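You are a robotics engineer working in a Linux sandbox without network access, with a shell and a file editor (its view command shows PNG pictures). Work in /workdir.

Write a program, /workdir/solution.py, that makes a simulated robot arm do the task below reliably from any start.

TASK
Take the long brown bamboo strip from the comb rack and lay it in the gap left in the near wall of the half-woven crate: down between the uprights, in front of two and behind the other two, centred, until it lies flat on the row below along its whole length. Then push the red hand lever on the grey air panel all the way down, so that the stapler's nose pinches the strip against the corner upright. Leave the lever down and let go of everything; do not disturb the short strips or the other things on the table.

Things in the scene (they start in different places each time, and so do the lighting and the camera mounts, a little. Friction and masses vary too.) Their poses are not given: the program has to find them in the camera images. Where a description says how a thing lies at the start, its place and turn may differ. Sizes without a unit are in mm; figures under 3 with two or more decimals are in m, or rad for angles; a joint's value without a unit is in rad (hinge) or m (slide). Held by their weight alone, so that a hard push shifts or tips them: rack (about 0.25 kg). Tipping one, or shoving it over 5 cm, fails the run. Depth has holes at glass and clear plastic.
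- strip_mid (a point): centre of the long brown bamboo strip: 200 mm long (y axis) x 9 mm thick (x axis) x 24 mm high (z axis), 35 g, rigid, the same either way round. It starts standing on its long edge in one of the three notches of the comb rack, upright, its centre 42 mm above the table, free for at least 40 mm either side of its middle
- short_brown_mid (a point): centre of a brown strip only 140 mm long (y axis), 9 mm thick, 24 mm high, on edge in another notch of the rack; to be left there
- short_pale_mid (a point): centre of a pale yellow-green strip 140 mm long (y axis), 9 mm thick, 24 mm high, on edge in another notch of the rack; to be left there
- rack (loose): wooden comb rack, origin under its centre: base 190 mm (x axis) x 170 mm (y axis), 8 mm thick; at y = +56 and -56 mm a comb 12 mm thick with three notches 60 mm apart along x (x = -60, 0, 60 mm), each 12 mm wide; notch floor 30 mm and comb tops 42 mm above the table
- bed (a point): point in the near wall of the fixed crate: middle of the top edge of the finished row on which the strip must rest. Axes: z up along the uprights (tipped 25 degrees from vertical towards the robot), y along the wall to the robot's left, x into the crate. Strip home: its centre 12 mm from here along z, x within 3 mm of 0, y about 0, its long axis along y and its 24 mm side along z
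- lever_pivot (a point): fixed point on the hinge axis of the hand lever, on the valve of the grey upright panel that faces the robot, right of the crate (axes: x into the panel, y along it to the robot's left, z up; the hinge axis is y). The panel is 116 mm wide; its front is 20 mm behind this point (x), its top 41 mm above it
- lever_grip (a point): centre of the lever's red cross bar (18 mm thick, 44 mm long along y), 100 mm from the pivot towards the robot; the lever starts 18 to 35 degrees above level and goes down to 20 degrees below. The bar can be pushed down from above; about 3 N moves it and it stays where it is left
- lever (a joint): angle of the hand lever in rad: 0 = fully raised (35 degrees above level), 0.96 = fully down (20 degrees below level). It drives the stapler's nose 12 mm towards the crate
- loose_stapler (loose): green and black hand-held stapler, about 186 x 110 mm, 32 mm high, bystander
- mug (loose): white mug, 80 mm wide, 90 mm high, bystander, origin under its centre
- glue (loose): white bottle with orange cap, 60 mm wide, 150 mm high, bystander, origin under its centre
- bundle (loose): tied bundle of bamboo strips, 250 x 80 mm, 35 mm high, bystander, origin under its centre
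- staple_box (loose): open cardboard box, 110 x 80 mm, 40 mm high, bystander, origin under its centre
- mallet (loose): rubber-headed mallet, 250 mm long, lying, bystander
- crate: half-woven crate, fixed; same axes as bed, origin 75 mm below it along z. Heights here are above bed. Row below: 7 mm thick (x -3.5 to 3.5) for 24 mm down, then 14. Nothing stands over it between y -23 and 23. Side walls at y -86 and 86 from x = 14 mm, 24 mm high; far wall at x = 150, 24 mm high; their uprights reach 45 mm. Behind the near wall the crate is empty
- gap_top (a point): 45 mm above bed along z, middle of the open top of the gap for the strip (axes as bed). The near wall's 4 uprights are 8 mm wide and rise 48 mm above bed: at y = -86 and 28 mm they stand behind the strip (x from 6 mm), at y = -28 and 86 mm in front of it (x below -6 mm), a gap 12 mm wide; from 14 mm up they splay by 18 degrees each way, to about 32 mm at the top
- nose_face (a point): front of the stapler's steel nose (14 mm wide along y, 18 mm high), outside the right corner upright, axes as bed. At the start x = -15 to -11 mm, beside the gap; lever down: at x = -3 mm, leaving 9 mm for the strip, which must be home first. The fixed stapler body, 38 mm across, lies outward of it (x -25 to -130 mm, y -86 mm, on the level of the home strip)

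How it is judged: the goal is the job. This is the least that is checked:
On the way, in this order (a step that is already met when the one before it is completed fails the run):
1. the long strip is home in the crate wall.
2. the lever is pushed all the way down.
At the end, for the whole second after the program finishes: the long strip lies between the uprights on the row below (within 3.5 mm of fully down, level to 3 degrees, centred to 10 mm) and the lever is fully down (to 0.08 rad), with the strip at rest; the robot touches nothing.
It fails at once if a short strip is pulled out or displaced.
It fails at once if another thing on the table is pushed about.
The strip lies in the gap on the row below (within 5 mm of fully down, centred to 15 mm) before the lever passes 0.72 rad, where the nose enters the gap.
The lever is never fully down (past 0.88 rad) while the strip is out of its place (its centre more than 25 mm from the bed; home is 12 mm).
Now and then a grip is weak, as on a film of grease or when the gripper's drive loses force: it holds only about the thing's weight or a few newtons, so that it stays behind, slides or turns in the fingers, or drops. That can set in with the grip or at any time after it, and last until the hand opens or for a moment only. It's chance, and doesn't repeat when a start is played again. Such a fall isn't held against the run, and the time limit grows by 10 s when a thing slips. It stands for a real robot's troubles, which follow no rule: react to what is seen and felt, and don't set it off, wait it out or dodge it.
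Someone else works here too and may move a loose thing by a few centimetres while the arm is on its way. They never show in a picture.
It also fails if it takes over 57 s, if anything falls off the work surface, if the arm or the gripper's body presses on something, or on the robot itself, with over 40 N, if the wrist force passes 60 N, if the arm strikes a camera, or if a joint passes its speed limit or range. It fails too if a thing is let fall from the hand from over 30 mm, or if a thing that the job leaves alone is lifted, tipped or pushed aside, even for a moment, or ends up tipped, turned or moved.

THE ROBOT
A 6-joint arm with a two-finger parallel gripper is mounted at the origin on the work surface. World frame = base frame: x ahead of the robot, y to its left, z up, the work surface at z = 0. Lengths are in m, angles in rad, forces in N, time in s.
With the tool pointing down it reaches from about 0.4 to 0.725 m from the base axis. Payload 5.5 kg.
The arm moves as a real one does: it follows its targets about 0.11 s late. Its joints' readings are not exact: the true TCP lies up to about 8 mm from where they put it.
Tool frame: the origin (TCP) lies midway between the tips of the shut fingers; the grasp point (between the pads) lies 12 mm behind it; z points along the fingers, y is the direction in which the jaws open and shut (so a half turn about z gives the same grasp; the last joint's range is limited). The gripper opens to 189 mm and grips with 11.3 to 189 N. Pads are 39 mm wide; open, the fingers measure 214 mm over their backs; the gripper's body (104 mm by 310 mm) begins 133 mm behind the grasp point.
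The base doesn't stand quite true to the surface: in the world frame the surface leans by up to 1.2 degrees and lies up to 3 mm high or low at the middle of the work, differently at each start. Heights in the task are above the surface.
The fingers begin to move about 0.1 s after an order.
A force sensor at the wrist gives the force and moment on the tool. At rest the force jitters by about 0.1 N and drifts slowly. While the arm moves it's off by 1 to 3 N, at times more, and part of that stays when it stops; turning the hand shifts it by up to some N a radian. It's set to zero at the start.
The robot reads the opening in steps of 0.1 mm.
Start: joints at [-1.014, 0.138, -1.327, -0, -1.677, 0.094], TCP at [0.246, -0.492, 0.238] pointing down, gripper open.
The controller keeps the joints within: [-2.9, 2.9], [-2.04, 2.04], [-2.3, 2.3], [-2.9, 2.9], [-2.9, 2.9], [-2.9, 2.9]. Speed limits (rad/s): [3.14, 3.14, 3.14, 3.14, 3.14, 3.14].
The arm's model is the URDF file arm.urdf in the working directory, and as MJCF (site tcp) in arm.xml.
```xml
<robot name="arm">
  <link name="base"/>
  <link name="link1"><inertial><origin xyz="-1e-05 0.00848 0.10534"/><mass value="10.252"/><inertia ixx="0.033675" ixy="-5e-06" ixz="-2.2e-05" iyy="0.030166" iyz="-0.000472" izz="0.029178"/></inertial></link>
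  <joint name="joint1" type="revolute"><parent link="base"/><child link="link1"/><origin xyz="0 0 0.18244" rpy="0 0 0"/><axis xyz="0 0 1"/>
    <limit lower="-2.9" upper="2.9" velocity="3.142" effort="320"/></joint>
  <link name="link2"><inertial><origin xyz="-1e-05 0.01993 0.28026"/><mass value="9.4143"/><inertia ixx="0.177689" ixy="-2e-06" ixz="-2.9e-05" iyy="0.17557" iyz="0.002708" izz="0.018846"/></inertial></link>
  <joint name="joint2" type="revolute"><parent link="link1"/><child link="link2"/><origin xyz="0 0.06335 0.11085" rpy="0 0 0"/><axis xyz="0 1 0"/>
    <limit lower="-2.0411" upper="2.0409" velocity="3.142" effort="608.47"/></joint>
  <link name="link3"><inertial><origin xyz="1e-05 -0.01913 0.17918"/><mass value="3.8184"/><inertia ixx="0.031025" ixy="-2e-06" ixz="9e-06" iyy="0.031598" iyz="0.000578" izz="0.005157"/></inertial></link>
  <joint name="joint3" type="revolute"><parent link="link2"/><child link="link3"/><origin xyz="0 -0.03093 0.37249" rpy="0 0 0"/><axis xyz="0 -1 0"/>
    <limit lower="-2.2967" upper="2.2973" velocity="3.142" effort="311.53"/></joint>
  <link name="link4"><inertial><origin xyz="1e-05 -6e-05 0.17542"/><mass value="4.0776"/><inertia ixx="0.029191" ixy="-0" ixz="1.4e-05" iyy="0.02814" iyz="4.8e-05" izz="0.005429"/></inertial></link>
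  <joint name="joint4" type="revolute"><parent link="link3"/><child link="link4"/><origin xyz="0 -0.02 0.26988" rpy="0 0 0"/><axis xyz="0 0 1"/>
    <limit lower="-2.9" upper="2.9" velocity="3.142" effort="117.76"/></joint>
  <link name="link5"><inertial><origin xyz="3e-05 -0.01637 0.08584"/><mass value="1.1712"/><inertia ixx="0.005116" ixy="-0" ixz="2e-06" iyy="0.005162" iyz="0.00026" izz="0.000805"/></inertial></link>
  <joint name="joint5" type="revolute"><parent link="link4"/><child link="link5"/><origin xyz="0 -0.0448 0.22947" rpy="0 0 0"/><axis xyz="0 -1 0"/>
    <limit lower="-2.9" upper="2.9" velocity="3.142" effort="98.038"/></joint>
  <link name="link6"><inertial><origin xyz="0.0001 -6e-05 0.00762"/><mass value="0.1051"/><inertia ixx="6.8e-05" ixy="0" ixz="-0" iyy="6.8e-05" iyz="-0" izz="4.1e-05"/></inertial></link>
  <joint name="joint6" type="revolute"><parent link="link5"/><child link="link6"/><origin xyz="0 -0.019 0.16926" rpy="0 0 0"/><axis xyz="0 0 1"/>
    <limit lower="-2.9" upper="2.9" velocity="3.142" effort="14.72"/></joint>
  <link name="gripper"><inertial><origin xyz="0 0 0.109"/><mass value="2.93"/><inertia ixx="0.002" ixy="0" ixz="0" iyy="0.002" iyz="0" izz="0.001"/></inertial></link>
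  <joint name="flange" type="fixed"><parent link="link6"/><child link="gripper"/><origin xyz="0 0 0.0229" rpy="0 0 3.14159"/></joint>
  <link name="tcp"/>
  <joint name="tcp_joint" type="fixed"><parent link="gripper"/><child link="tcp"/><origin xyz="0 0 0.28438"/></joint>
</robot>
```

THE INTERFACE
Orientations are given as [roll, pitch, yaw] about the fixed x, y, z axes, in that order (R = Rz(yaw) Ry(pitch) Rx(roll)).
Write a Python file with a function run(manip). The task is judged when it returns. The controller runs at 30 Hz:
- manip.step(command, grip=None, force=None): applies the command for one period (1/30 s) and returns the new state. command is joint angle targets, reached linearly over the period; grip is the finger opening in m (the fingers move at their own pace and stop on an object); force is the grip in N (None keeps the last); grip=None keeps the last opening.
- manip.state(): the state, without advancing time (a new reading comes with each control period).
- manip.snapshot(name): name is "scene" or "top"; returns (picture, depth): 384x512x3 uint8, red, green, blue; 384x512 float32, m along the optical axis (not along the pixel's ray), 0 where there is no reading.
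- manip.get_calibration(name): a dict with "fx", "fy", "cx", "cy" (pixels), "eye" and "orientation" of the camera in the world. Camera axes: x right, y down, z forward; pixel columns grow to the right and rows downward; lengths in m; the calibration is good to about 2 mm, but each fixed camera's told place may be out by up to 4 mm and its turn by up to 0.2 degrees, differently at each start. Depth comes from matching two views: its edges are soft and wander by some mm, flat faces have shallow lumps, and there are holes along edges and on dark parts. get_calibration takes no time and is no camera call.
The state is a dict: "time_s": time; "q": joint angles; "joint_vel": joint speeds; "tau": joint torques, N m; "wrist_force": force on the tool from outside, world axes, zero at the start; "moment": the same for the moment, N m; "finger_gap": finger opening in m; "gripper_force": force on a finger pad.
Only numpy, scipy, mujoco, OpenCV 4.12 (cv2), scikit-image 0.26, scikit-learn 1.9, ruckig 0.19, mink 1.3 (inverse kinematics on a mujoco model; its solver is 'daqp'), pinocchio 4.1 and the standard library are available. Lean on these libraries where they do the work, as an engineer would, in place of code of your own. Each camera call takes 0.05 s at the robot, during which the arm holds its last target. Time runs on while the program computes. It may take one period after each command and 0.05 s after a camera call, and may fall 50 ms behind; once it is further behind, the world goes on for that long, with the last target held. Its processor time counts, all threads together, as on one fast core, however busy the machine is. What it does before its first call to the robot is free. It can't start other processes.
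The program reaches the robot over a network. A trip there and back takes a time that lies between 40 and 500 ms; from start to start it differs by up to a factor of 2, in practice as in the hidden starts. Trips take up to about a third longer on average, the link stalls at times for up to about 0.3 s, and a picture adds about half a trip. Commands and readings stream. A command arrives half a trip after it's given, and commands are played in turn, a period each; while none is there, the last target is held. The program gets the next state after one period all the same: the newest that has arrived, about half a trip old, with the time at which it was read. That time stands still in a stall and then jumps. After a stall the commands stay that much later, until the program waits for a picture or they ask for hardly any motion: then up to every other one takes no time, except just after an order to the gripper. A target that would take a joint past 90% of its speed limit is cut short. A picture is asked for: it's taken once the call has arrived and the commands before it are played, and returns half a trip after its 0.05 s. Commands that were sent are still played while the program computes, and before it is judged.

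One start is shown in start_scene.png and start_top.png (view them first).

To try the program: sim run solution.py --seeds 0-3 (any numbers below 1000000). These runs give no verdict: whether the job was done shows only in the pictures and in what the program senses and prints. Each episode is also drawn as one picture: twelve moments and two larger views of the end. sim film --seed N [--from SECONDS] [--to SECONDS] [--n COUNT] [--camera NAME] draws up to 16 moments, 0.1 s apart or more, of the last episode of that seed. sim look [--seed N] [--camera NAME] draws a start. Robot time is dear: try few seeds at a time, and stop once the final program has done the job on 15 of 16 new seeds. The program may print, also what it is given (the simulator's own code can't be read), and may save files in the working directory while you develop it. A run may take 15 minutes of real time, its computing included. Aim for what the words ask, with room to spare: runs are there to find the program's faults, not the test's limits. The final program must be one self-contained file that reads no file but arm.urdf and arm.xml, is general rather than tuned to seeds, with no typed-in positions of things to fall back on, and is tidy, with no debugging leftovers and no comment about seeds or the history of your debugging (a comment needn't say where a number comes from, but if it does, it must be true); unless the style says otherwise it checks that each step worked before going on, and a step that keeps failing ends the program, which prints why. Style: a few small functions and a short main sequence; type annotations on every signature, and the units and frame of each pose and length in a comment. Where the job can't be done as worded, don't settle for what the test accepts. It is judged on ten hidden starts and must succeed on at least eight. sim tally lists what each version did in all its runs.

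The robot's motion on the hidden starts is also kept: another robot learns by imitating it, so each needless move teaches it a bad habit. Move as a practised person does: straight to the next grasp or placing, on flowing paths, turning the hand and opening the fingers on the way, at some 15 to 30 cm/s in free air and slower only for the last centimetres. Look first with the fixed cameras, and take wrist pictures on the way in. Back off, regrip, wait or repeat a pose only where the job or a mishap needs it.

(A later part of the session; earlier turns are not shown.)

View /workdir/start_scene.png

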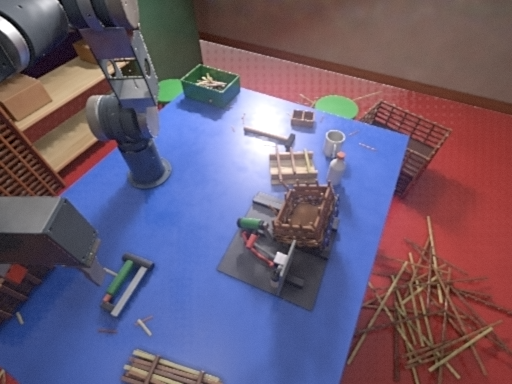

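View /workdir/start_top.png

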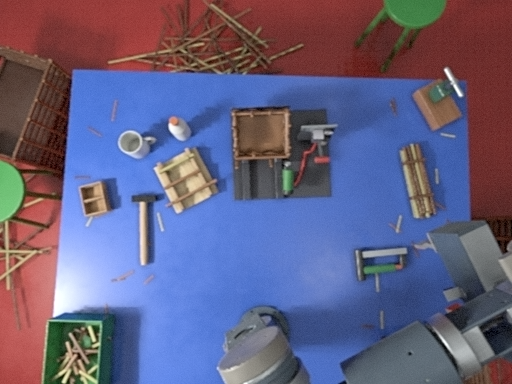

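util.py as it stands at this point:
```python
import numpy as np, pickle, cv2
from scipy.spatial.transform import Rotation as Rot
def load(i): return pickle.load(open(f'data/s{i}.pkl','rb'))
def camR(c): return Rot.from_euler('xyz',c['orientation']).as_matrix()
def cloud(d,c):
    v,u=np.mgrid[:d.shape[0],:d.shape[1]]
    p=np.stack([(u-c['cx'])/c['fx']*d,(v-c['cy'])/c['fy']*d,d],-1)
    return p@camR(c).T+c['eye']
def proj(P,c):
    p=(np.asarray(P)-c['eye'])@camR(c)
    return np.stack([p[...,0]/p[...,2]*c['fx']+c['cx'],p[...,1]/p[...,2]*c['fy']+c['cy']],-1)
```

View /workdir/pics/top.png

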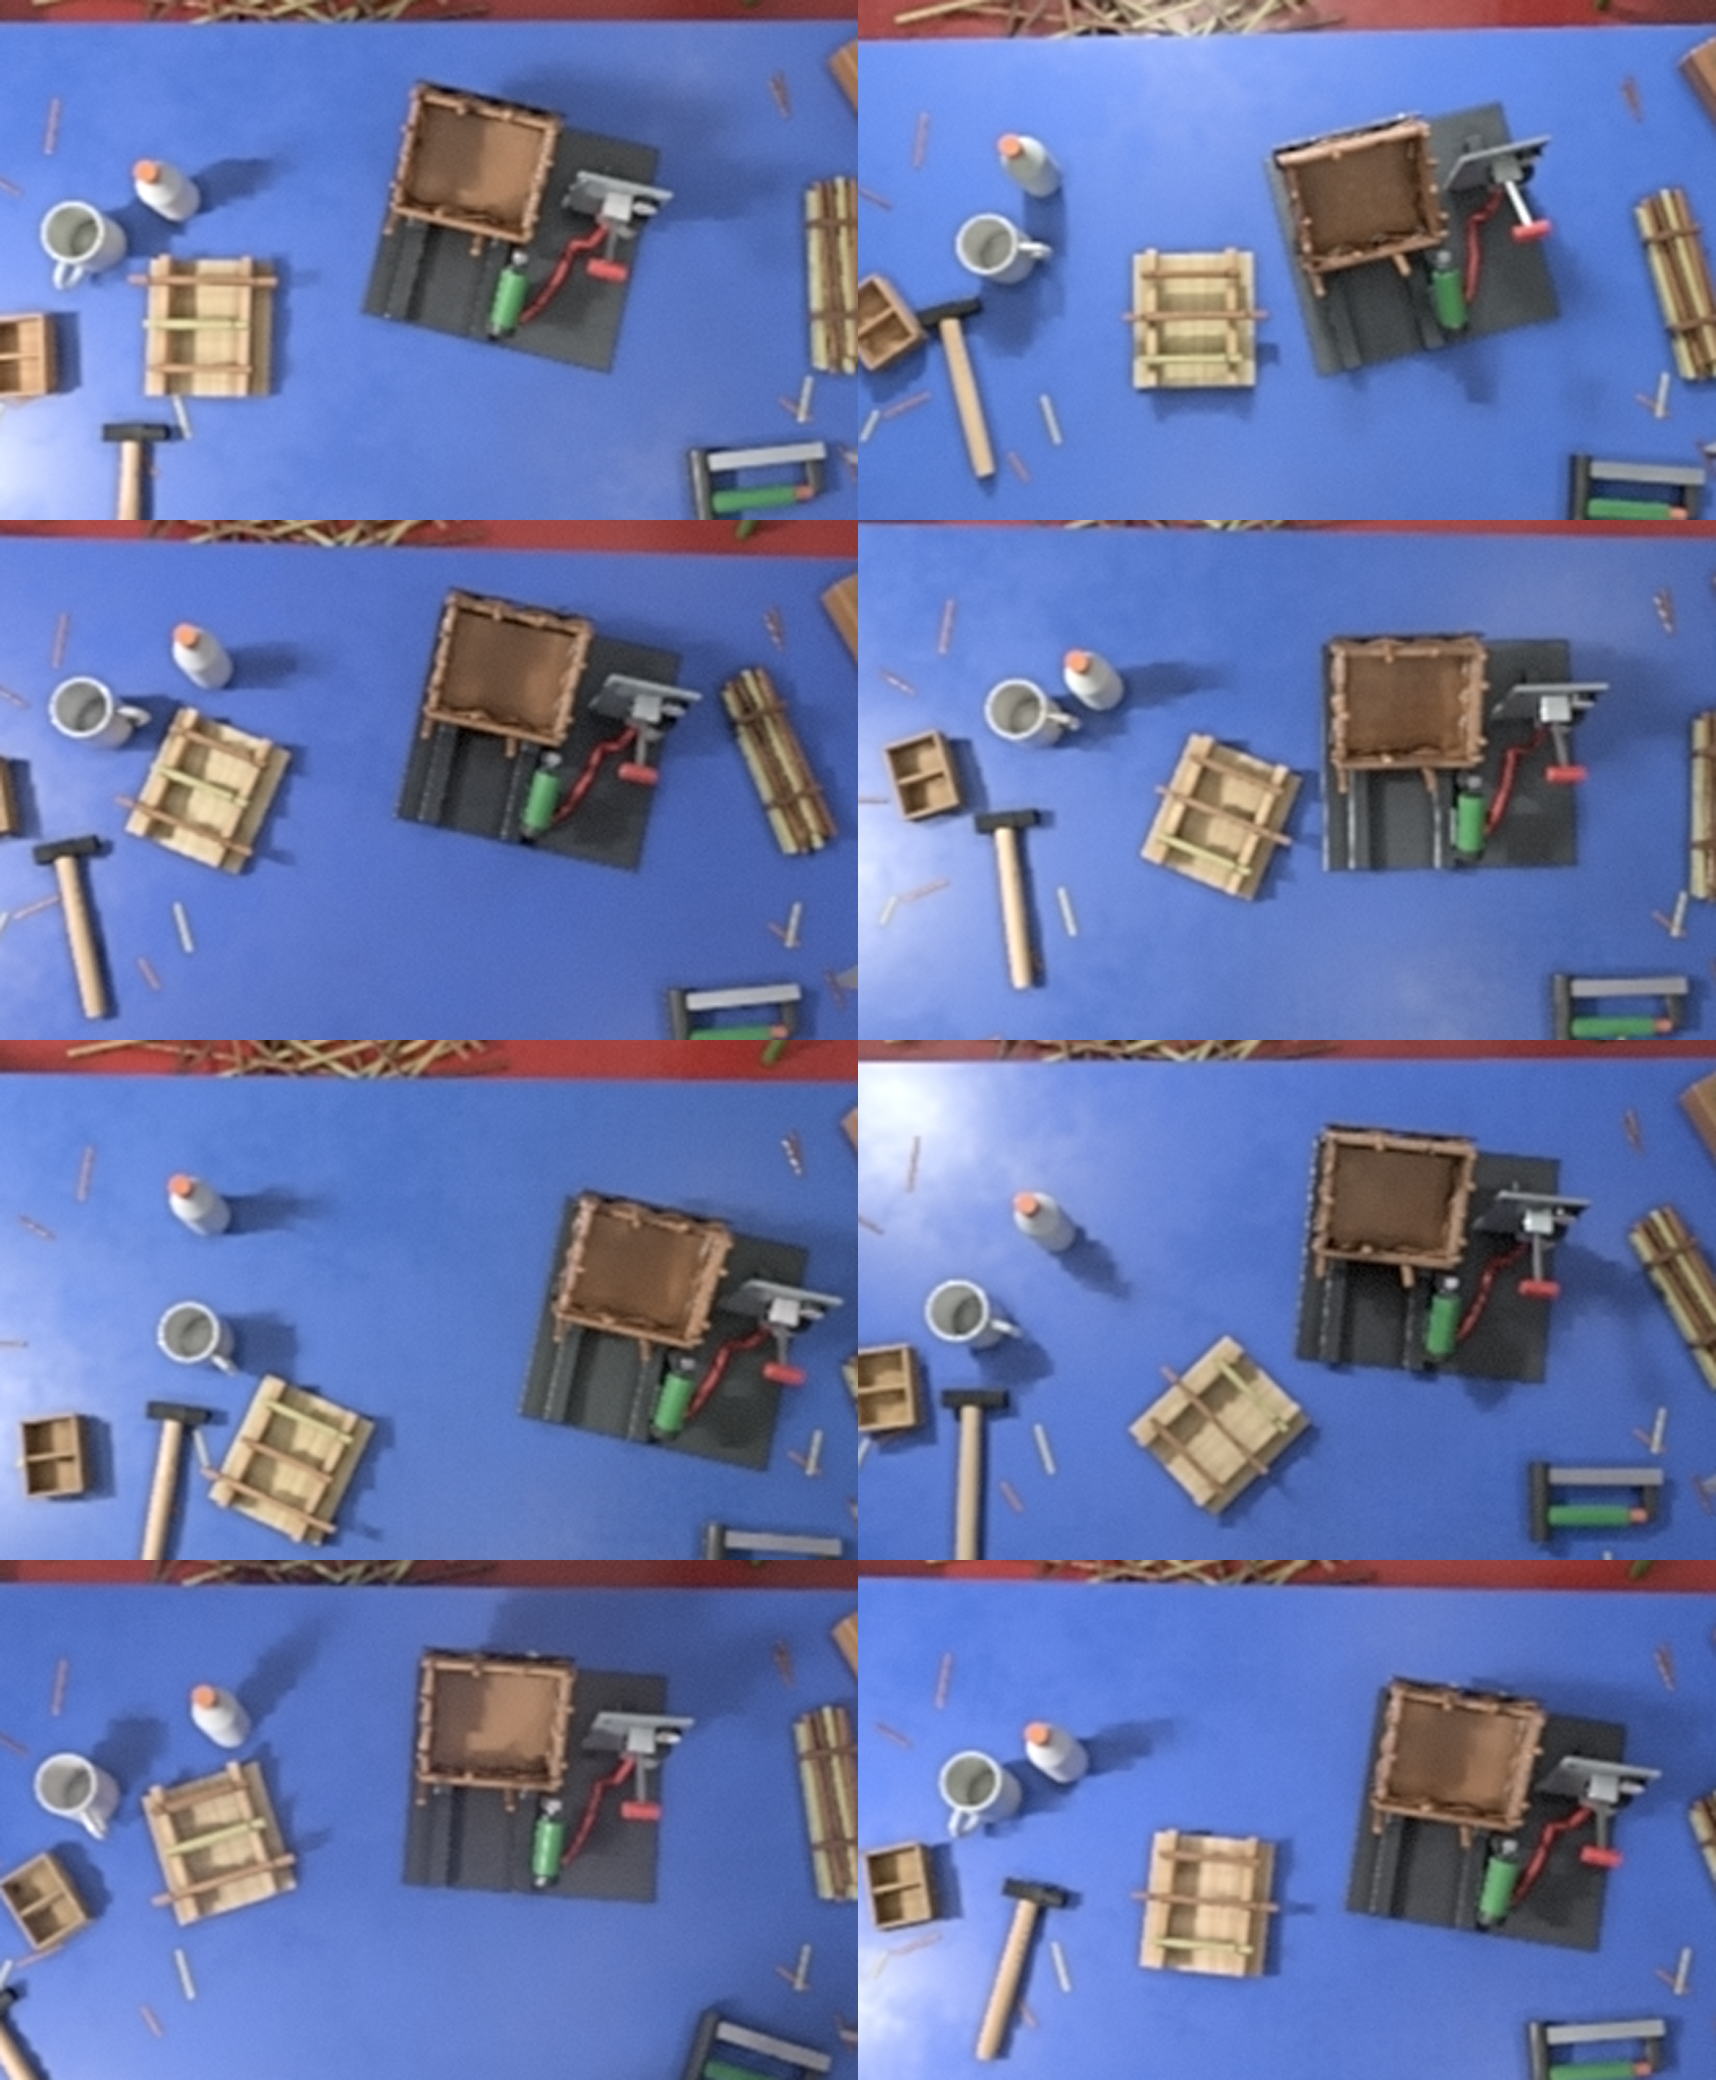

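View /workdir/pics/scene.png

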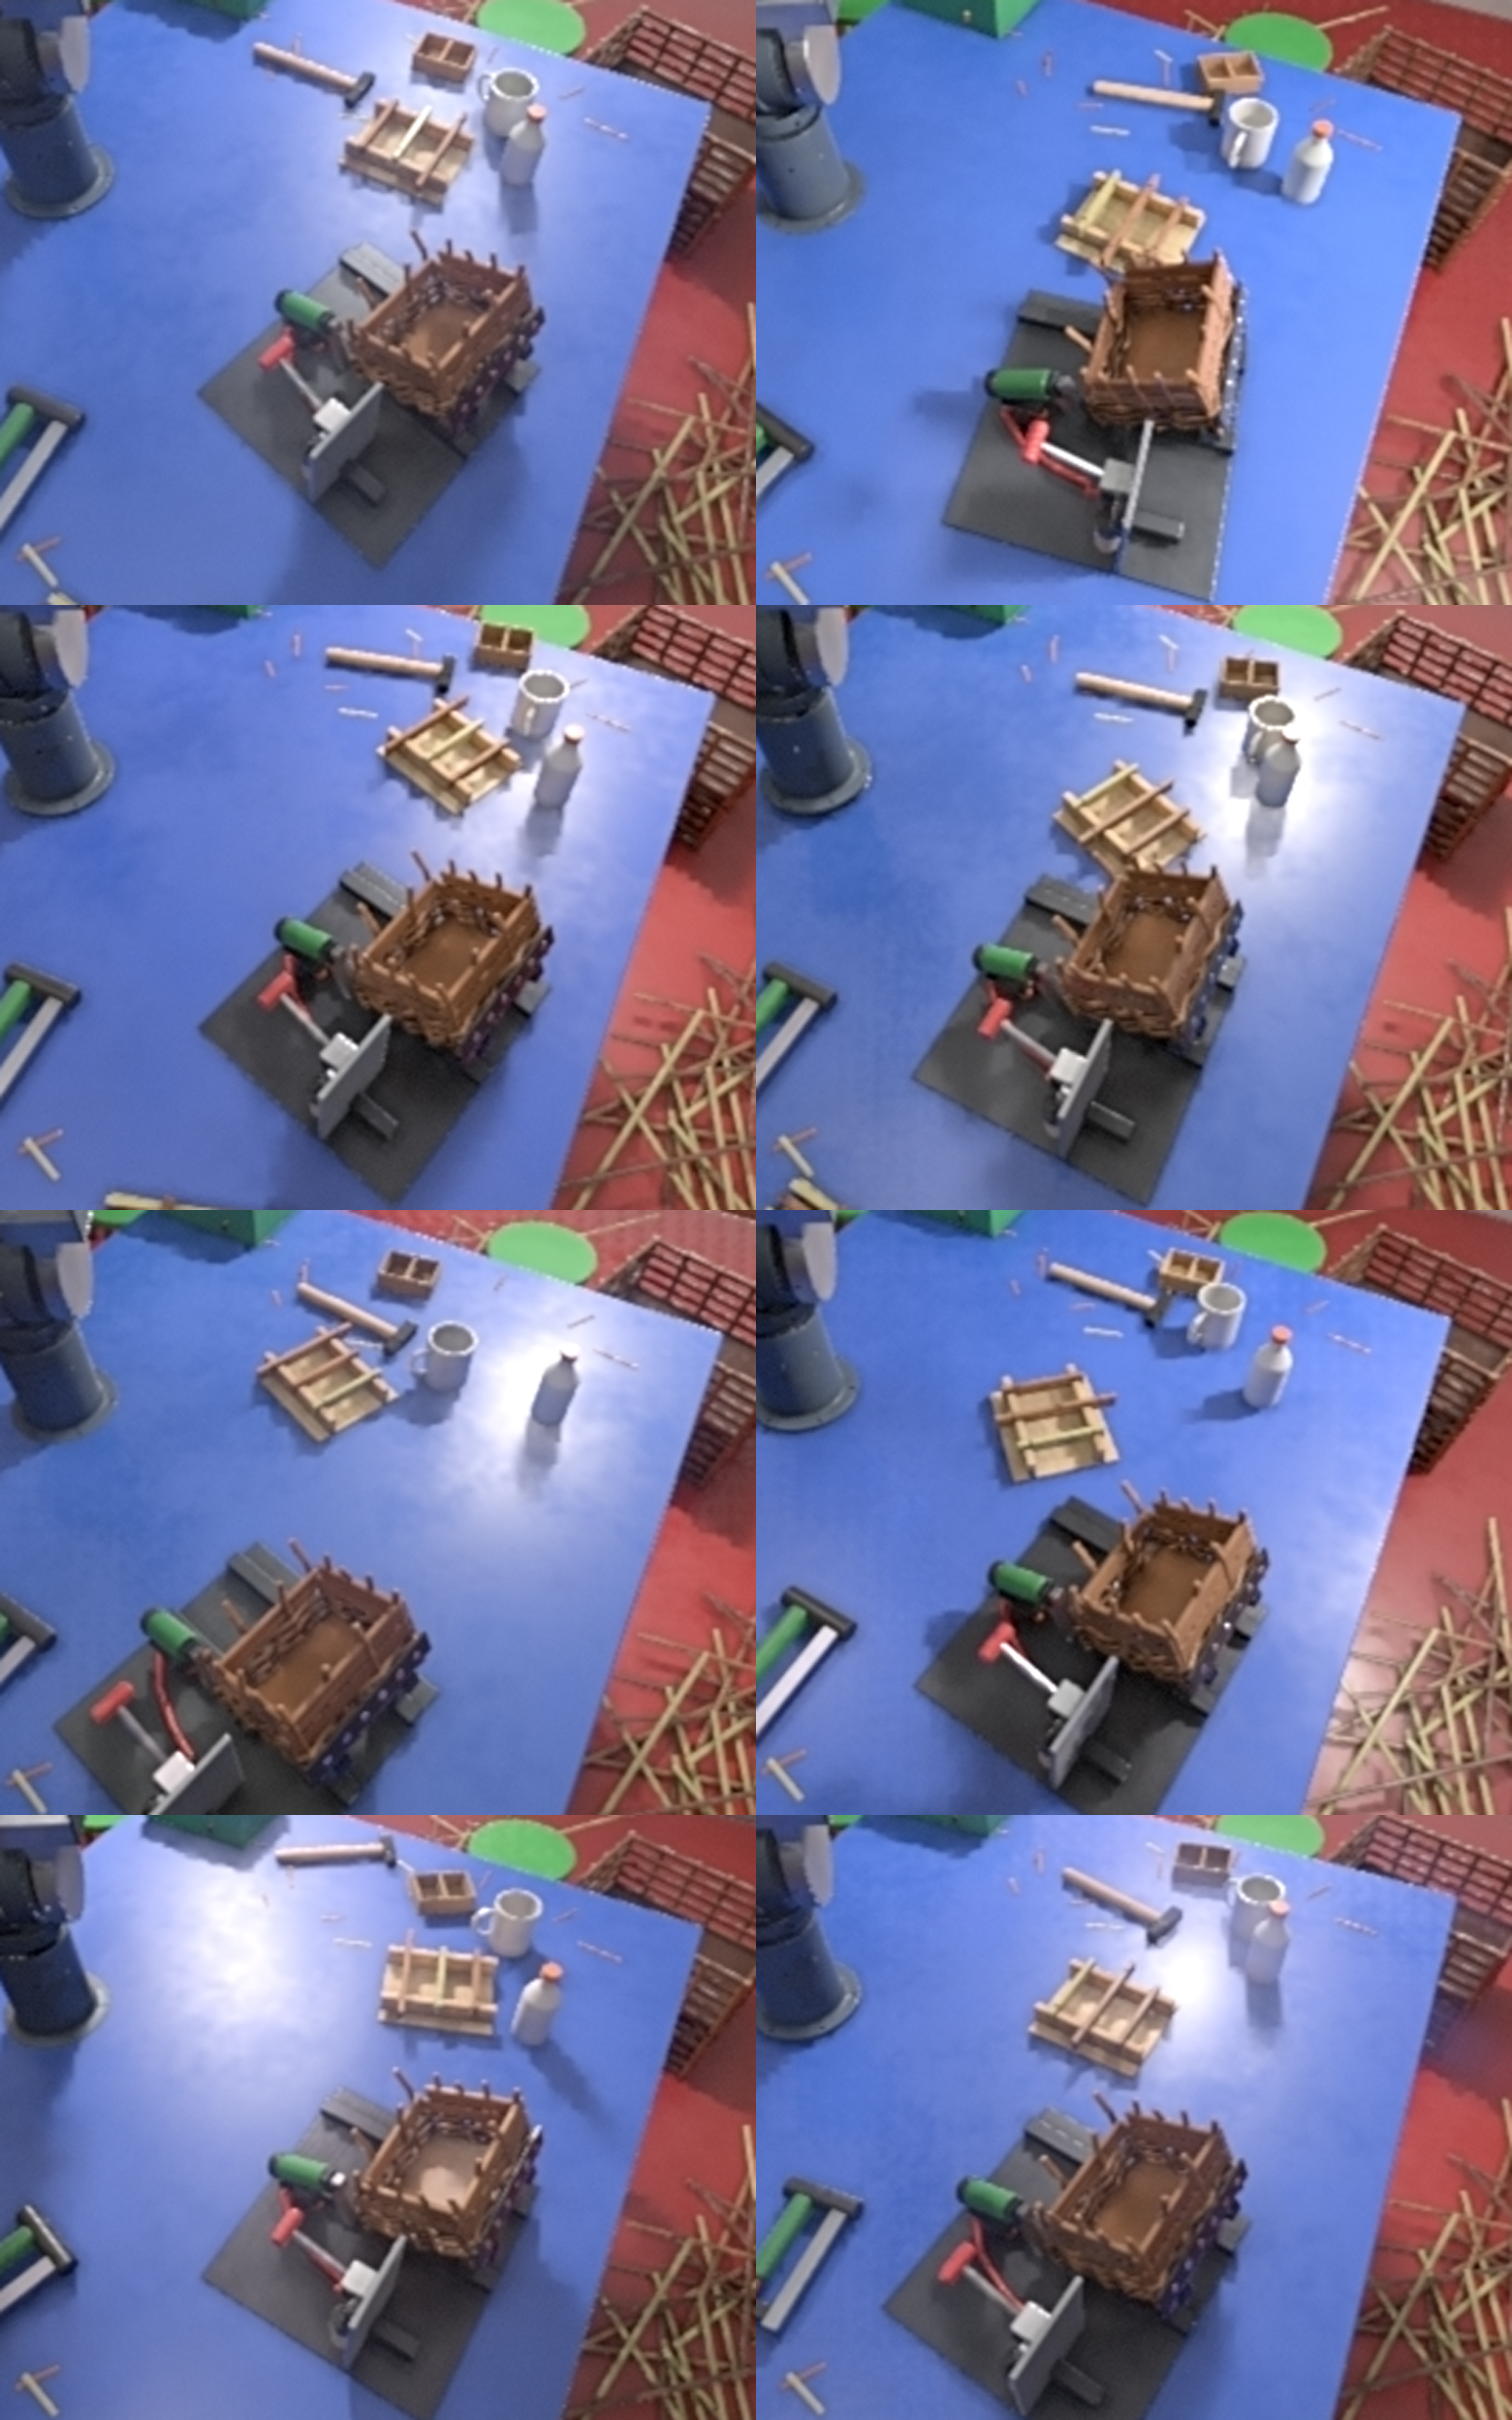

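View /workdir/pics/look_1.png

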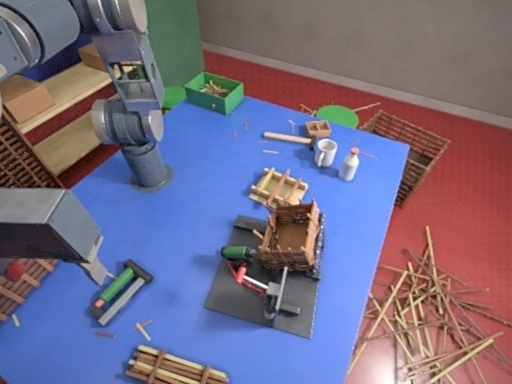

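```bash
cd /workdir; cat >> util.py <<'E'
from scipy.optimize import least_squares
from scipy import ndimage as ndi
def table(P,d):
    m=(d>0)&(abs(P[...,2])<.03)&(P[...,0]>.25)&(P[...,0]<.85)&(abs(P[...,1])<.5)
    p=P[m][::3]; k=np.ones(len(p),bool)
    for t in(.015,.008,.005,.005):
        A=np.c_[p[:,:2],np.ones(len(p))]; c=np.linalg.lstsq(A[k],p[k,2],rcond=None)[0]; k=abs(A@c-p[:,2])<t
    n=np.array([-c[0],-c[1],1]);n/=np.linalg.norm(n)
    T=np.eye(4);T[:3,:3]=Rot.align_vectors([n],[[0,0,1]])[0].as_matrix();T[2,3]=c[2]
    return T,c
def pose(x=0,y=0,z=0,r=0,p=0,w=0):
    T=np.eye(4);T[:3,:3]=Rot.from_euler('xyz',[r,p,w]).as_matrix();T[:3,3]=x,y,z;return T
def ap(T,p): return np.asarray(p)@T[:3,:3].T+T[:3,3]
inv=np.linalg.inv
E
cat > v3.py <<'E'
from util import *
np.set_printoptions(precision=2,suppress=True,linewidth=150)
ims=[]
for i in range(8):
    D=load(i)
    for n in('top','scene'):
        for k in range(2):
            im,d=D[n][k];P=cloud(d,D['cal'][n]);T,c=table(P,d)
            print(i,n,np.degrees(c[:2]),round(c@[.55,0,1]*1e3,2),end=' | ')
            if i==0:
                z=ap(inv(T),P)[...,2]
                ims.append(cv2.applyColorMap(np.clip(128+cv2.GaussianBlur(z.clip(-.02,.02),(0,0),1.2)/.008*128,0,255).astype('u1'),cv2.COLORMAP_TURBO))
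    print()
cv2.imwrite('pics/a.png',cv2.resize(np.vstack([np.hstack(ims[:2]),np.hstack(ims[2:])]),None,fx=1.5,fy=1.5))
E
python3 v3.py
```

View /workdir/pics/a.png

```text
0 top [-0.01  0.7 ] 1.64 | 0 top [-0.01  0.72] 1.62 | 0 scene [-0.19  0.79] 8.21 | 0 scene [-0.18  0.83] 8.43 | 
1 top [-0.96  0.11] 1.56 | 1 top [-0.98  0.11] 1.51 | 1 scene [-0.85  0.06] -2.42 | 1 scene [-0.87  0.07] -2.36 | 
2 top [0.45 0.74] 3.0 | 2 top [0.44 0.75] 2.89 | 2 scene [0.3  1.02] 0.08 | 2 scene [0.32 1.04] 0.22 | 
3 top [1.17 0.18] 2.93 | 3 top [1.14 0.18] 2.82 | 3 scene [1.19 0.25] -0.8 | 3 scene [1.19 0.25] -0.78 | 
4 top [-0.84 -0.3 ] -6.22 | 4 top [-0.84 -0.28] -6.24 | 4 scene [-0.82 -0.22] 5.74 | 4 scene [-0.8  -0.23] 5.64 | 
5 top [0.01 1.  ] -1.11 | 5 top [-0.05  1.02] -1.3 | 5 scene [-0.06  0.89] -3.46 | 5 scene [-0.11  0.91] -3.35 | 
6 top [-0.72 -0.03] 4.34 | 6 top [-0.79 -0.01] 4.3 | 6 scene [-0.67  0.22] 4.16 | 6 scene [-0.65  0.2 ] 4.09 | 
7 top [0.63 0.84] 1.8 | 7 top [0.62 0.84] 1.95 | 7 scene [0.4  0.92] 2.95 | 7 scene [0.42 0.92] 2.89 |
```

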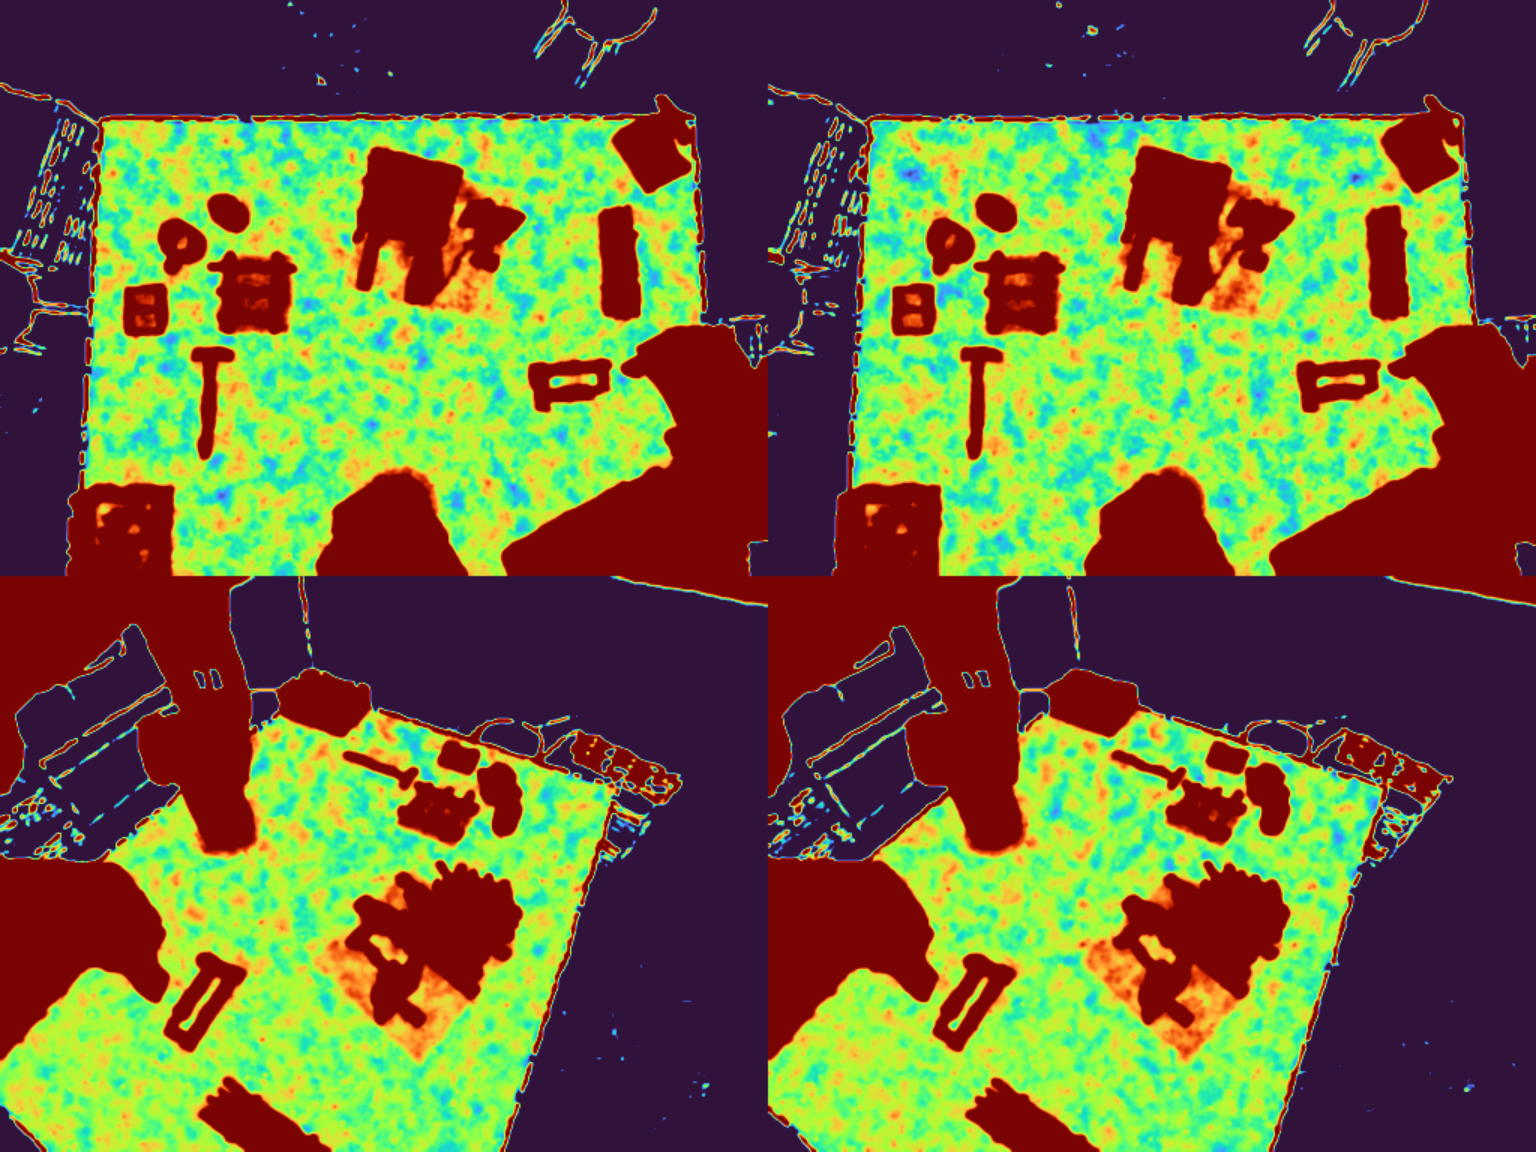

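```bash
cd /workdir; cat >> util.py <<'E'
def avg(D,n):
    im=np.mean([a[0] for a in D[n]],0).astype('f4'); ds=np.array([a[1] for a in D[n]]); k=(ds>0).sum(0)
    return im,(ds.sum(0)/np.maximum(k,1)).astype('f4')
def ortho(im,c,T,xr,yr,z=0,s=.001):
    X,Y=np.meshgrid(np.arange(xr[1],xr[0],-s),np.arange(yr[1],yr[0],-s),indexing='ij')
    uv=proj(ap(T,np.stack([X,Y,X*0+z],-1)),c).astype('f4')
    return cv2.remap(im,uv[...,0],uv[...,1],cv2.INTER_CUBIC)
def samp(a,uv): return ndi.map_coordinates(a,[uv[...,1],uv[...,0]],order=1)
def plate(im,d,c):
    P=cloud(d,c);T,_=table(P,d);Q=ap(inv(T),P)
    blue=(im[...,2]-im[...,0]);g=im.mean(-1)
    m=(blue/(g+1)<.35)&(g<150)&(Q[...,2]>-.01)&(Q[...,2]<.012)&(d>0)&(abs(im[...,0]-im[...,1])<15)&(Q[...,0]>.3)&(Q[...,0]<.87)&(abs(Q[...,1]+.15)<.35)
    m=ndi.binary_opening(m,iterations=1)
    l,n=ndi.label(ndi.binary_dilation(m,iterations=8));m&=l==np.argmax(np.bincount(l[m]))
    (x,y),(w,h),a=cv2.minAreaRect(Q[m][:,:2].astype('f4'))
    while a>45:a-=90;w,h=h,w
    F=T@pose(x,y,0,w=np.radians(a));e=np.array([-w/2,w/2,-h/2,h/2])
    for it in range(4):
        A=[];b=[]
        o=np.arange(-.016,.0161,.0005)
        for k in range(4):
            for t in np.arange(-.15,.15,.004):
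                sg=1 if k%2 else -1
                p=np.zeros((len(o),3));p[:,k//2]=e[k]+sg*o;p[:,1-k//2]=t
                eye=ap(inv(F),c['eye']);p[:,2]=0 if (eye[k//2]-e[k])*sg>0 else .004
                uv=proj(ap(F,p),c)
                if samp(abs(Q[...,2]),uv).max()>.013:continue
                v=samp(im[...,2],uv);gr=ndi.gaussian_filter1d(v,4,order=1);j=gr.argmax()
                if v[-1]-v[0]<40:continue
                r=np.zeros(5);r[k]=1;r[4]=-t if k<2 else t;A.append(r);b.append(sg*o[j])
        A=np.array(A);b=np.array(b);s=least_squares(lambda x:np.r_[A@x-b,x*1e-3],np.zeros(5),loss='cauchy',f_scale=.001).x
        e+=s[:4];F=F@pose(w=s[4])
    return T,F@pose(e[0],e[2]),e[1]-e[0],e[3]-e[2],(A[:,:4]>0).sum(0),np.median(abs(A@s-b))
E
cat > v4.py <<'E'
from util import *
np.set_printoptions(precision=1,suppress=True,linewidth=150)
out={}
for i in range(8):
    D=load(i)
    for n in('top','scene'):
        im,d=avg(D,n);T,F,w,h,k,r=plate(im,d,D['cal'][n]);out[i,n]=(T,F)
        print(i,n,F[:3,3]*1e3,round(np.degrees(np.arctan2(F[1,0],F[0,0])),2),np.array([w,h,r])*1e3,k)
pickle.dump(out,open('data/plates.pkl','wb'))
E
python3 v4.py
```

```text
0 top [ 436.  -211.4   -1.1] -14.24 [333.6 360.4   0.5] [54 28 42 24]
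0 scene [ 430.  -214.2    5.7] -13.85 [334.  358.4   0.5] [52 60 69  0]
1 top [ 510.4 -340.5    1.4] 13.23 [329.8 362.1   0.6] [49 20 36 38]
1 scene [ 512.1 -347.8   -2.1] 12.84 [327.9 361.7   0.5] [54 39 72 22]
2 top [ 473.7 -259.    -1.1] -11.87 [332.5 146.1   0.5] [41 33 39  0]
2 scene [ 468.3 -257.9   -4.9] -11.73 [332.3 354.2   0.5] [54 60 70 14]
3 top [ 461.3 -343.7   -0. ] 2.36 [332.4 499.6   0.5] [42  6 36  0]
3 scene [ 461.9 -343.2   -4. ] 2.33 [332.2 358.9   0.5] [52 54 71 16]
4 top [ 350.8 -478.    -1.1] -12.26 [334.2 419.3   0.5] [55 25  0 33]
4 scene [ 354.6 -471.5   10.4] -11.89 [332.8 413.1   0.5] [46 55  0 12]
5 top [ 463.5 -323.1   -7. ] -6.14 [330.7 142.5   0.5] [38 30 34  0]
5 scene [ 463.7 -324.8   -8.3] -6.02 [332.5 360.7   0.5] [54 53 69 16]
6 top [ 484.9 -279.9    5.2] -3.44 [331.6 141.1   0.5] [38 31 40  0]
6 scene [ 486.7 -279.3    3.9] -3.44 [333.7 363.7   0.5] [52 51 71 19]
7 top [ 419.1 -368.5   -5. ] -7.77 [331.3 357.7   0.5] [50 21 35 34]
7 scene [ 417.4 -368.5   -3.9] -7.88 [333.1 356.3   0.5] [54 62 68 14]
```

```bash
cd /workdir; cat >> util.py <<'E'
def scatter(a,b,col,ar,br,s=4000,grid=.02):
    W,H=int((ar[1]-ar[0])*s),int((br[1]-br[0])*s);im=np.full((H,W,3),255,'u1')
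    for g in np.arange(np.ceil(ar[0]/grid)*grid,ar[1],grid):
        u=int((g-ar[0])*s);cv2.line(im,(u,0),(u,H),(210,)*3);cv2.putText(im,'%d'%round(g*1e3),(u+1,H-4),0,.4,(0,0,0))
    for g in np.arange(np.ceil(br[0]/grid)*grid,br[1],grid):
        v=int((br[1]-g)*s);cv2.line(im,(0,v),(W,v),(210,)*3);cv2.putText(im,'%d'%round(g*1e3),(1,v-2),0,.4,(0,0,0))
    u=((a-ar[0])*s).astype(int);v=((br[1]-b)*s).astype(int);m=(u>=0)&(u<W-1)&(v>=0)&(v<H-1)
    for du in(0,1):
        for dv in(0,1): im[v[m]+dv,u[m]+du]=np.asarray(col)[m][:,::-1]
    return im
PAL=np.array([[255,0,0],[0,170,0],[0,0,255],[220,160,0],[200,0,200],[0,190,190],[0,0,0],[130,130,130]])
E
cat > v5.py <<'E'
from util import *
pl=pickle.load(open('data/plates.pkl','rb'))
Ps=[];C=[];S=[]
for i in range(8):
    D=load(i)
    for n in('top','scene'):
        im,d=avg(D,n);P=ap(inv(pl[i,n][1]),cloud(d,D['cal'][n]));m=(d>0)&(P[...,2]>.03)&(abs(P[...,0]-.18)<.22)&(abs(P[...,1]-.18)<.2)
        Ps.append(P[m]);C.append(im[m]);S.append(np.tile(PAL[i],(m.sum(),1)))
P,C,S=map(np.vstack,(Ps,C,S));o=np.random.permutation(len(P));P,C,S=P[o],C[o],S[o]
m=abs(P[:,1]-.26)<.06;a=scatter(P[m,0],P[m,2],S[m],(0,.4),(0,.24),2400)
m=P[:,1]<.13;b=scatter(P[m,0],P[m,2],S[m],(0,.4),(0,.24),2400)
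m=P[:,2]>.11;c=scatter(P[m,0],P[m,1],S[m],(0,.4),(-.02,.38),2400);d=scatter(P[m,0],P[m,1],C[m],(0,.4),(-.02,.38),2400)
cv2.imwrite('pics/a.png',np.vstack([np.hstack([a,b]),np.hstack([c,d])]))
E
python3 v5.py
```

View /workdir/pics/a.png

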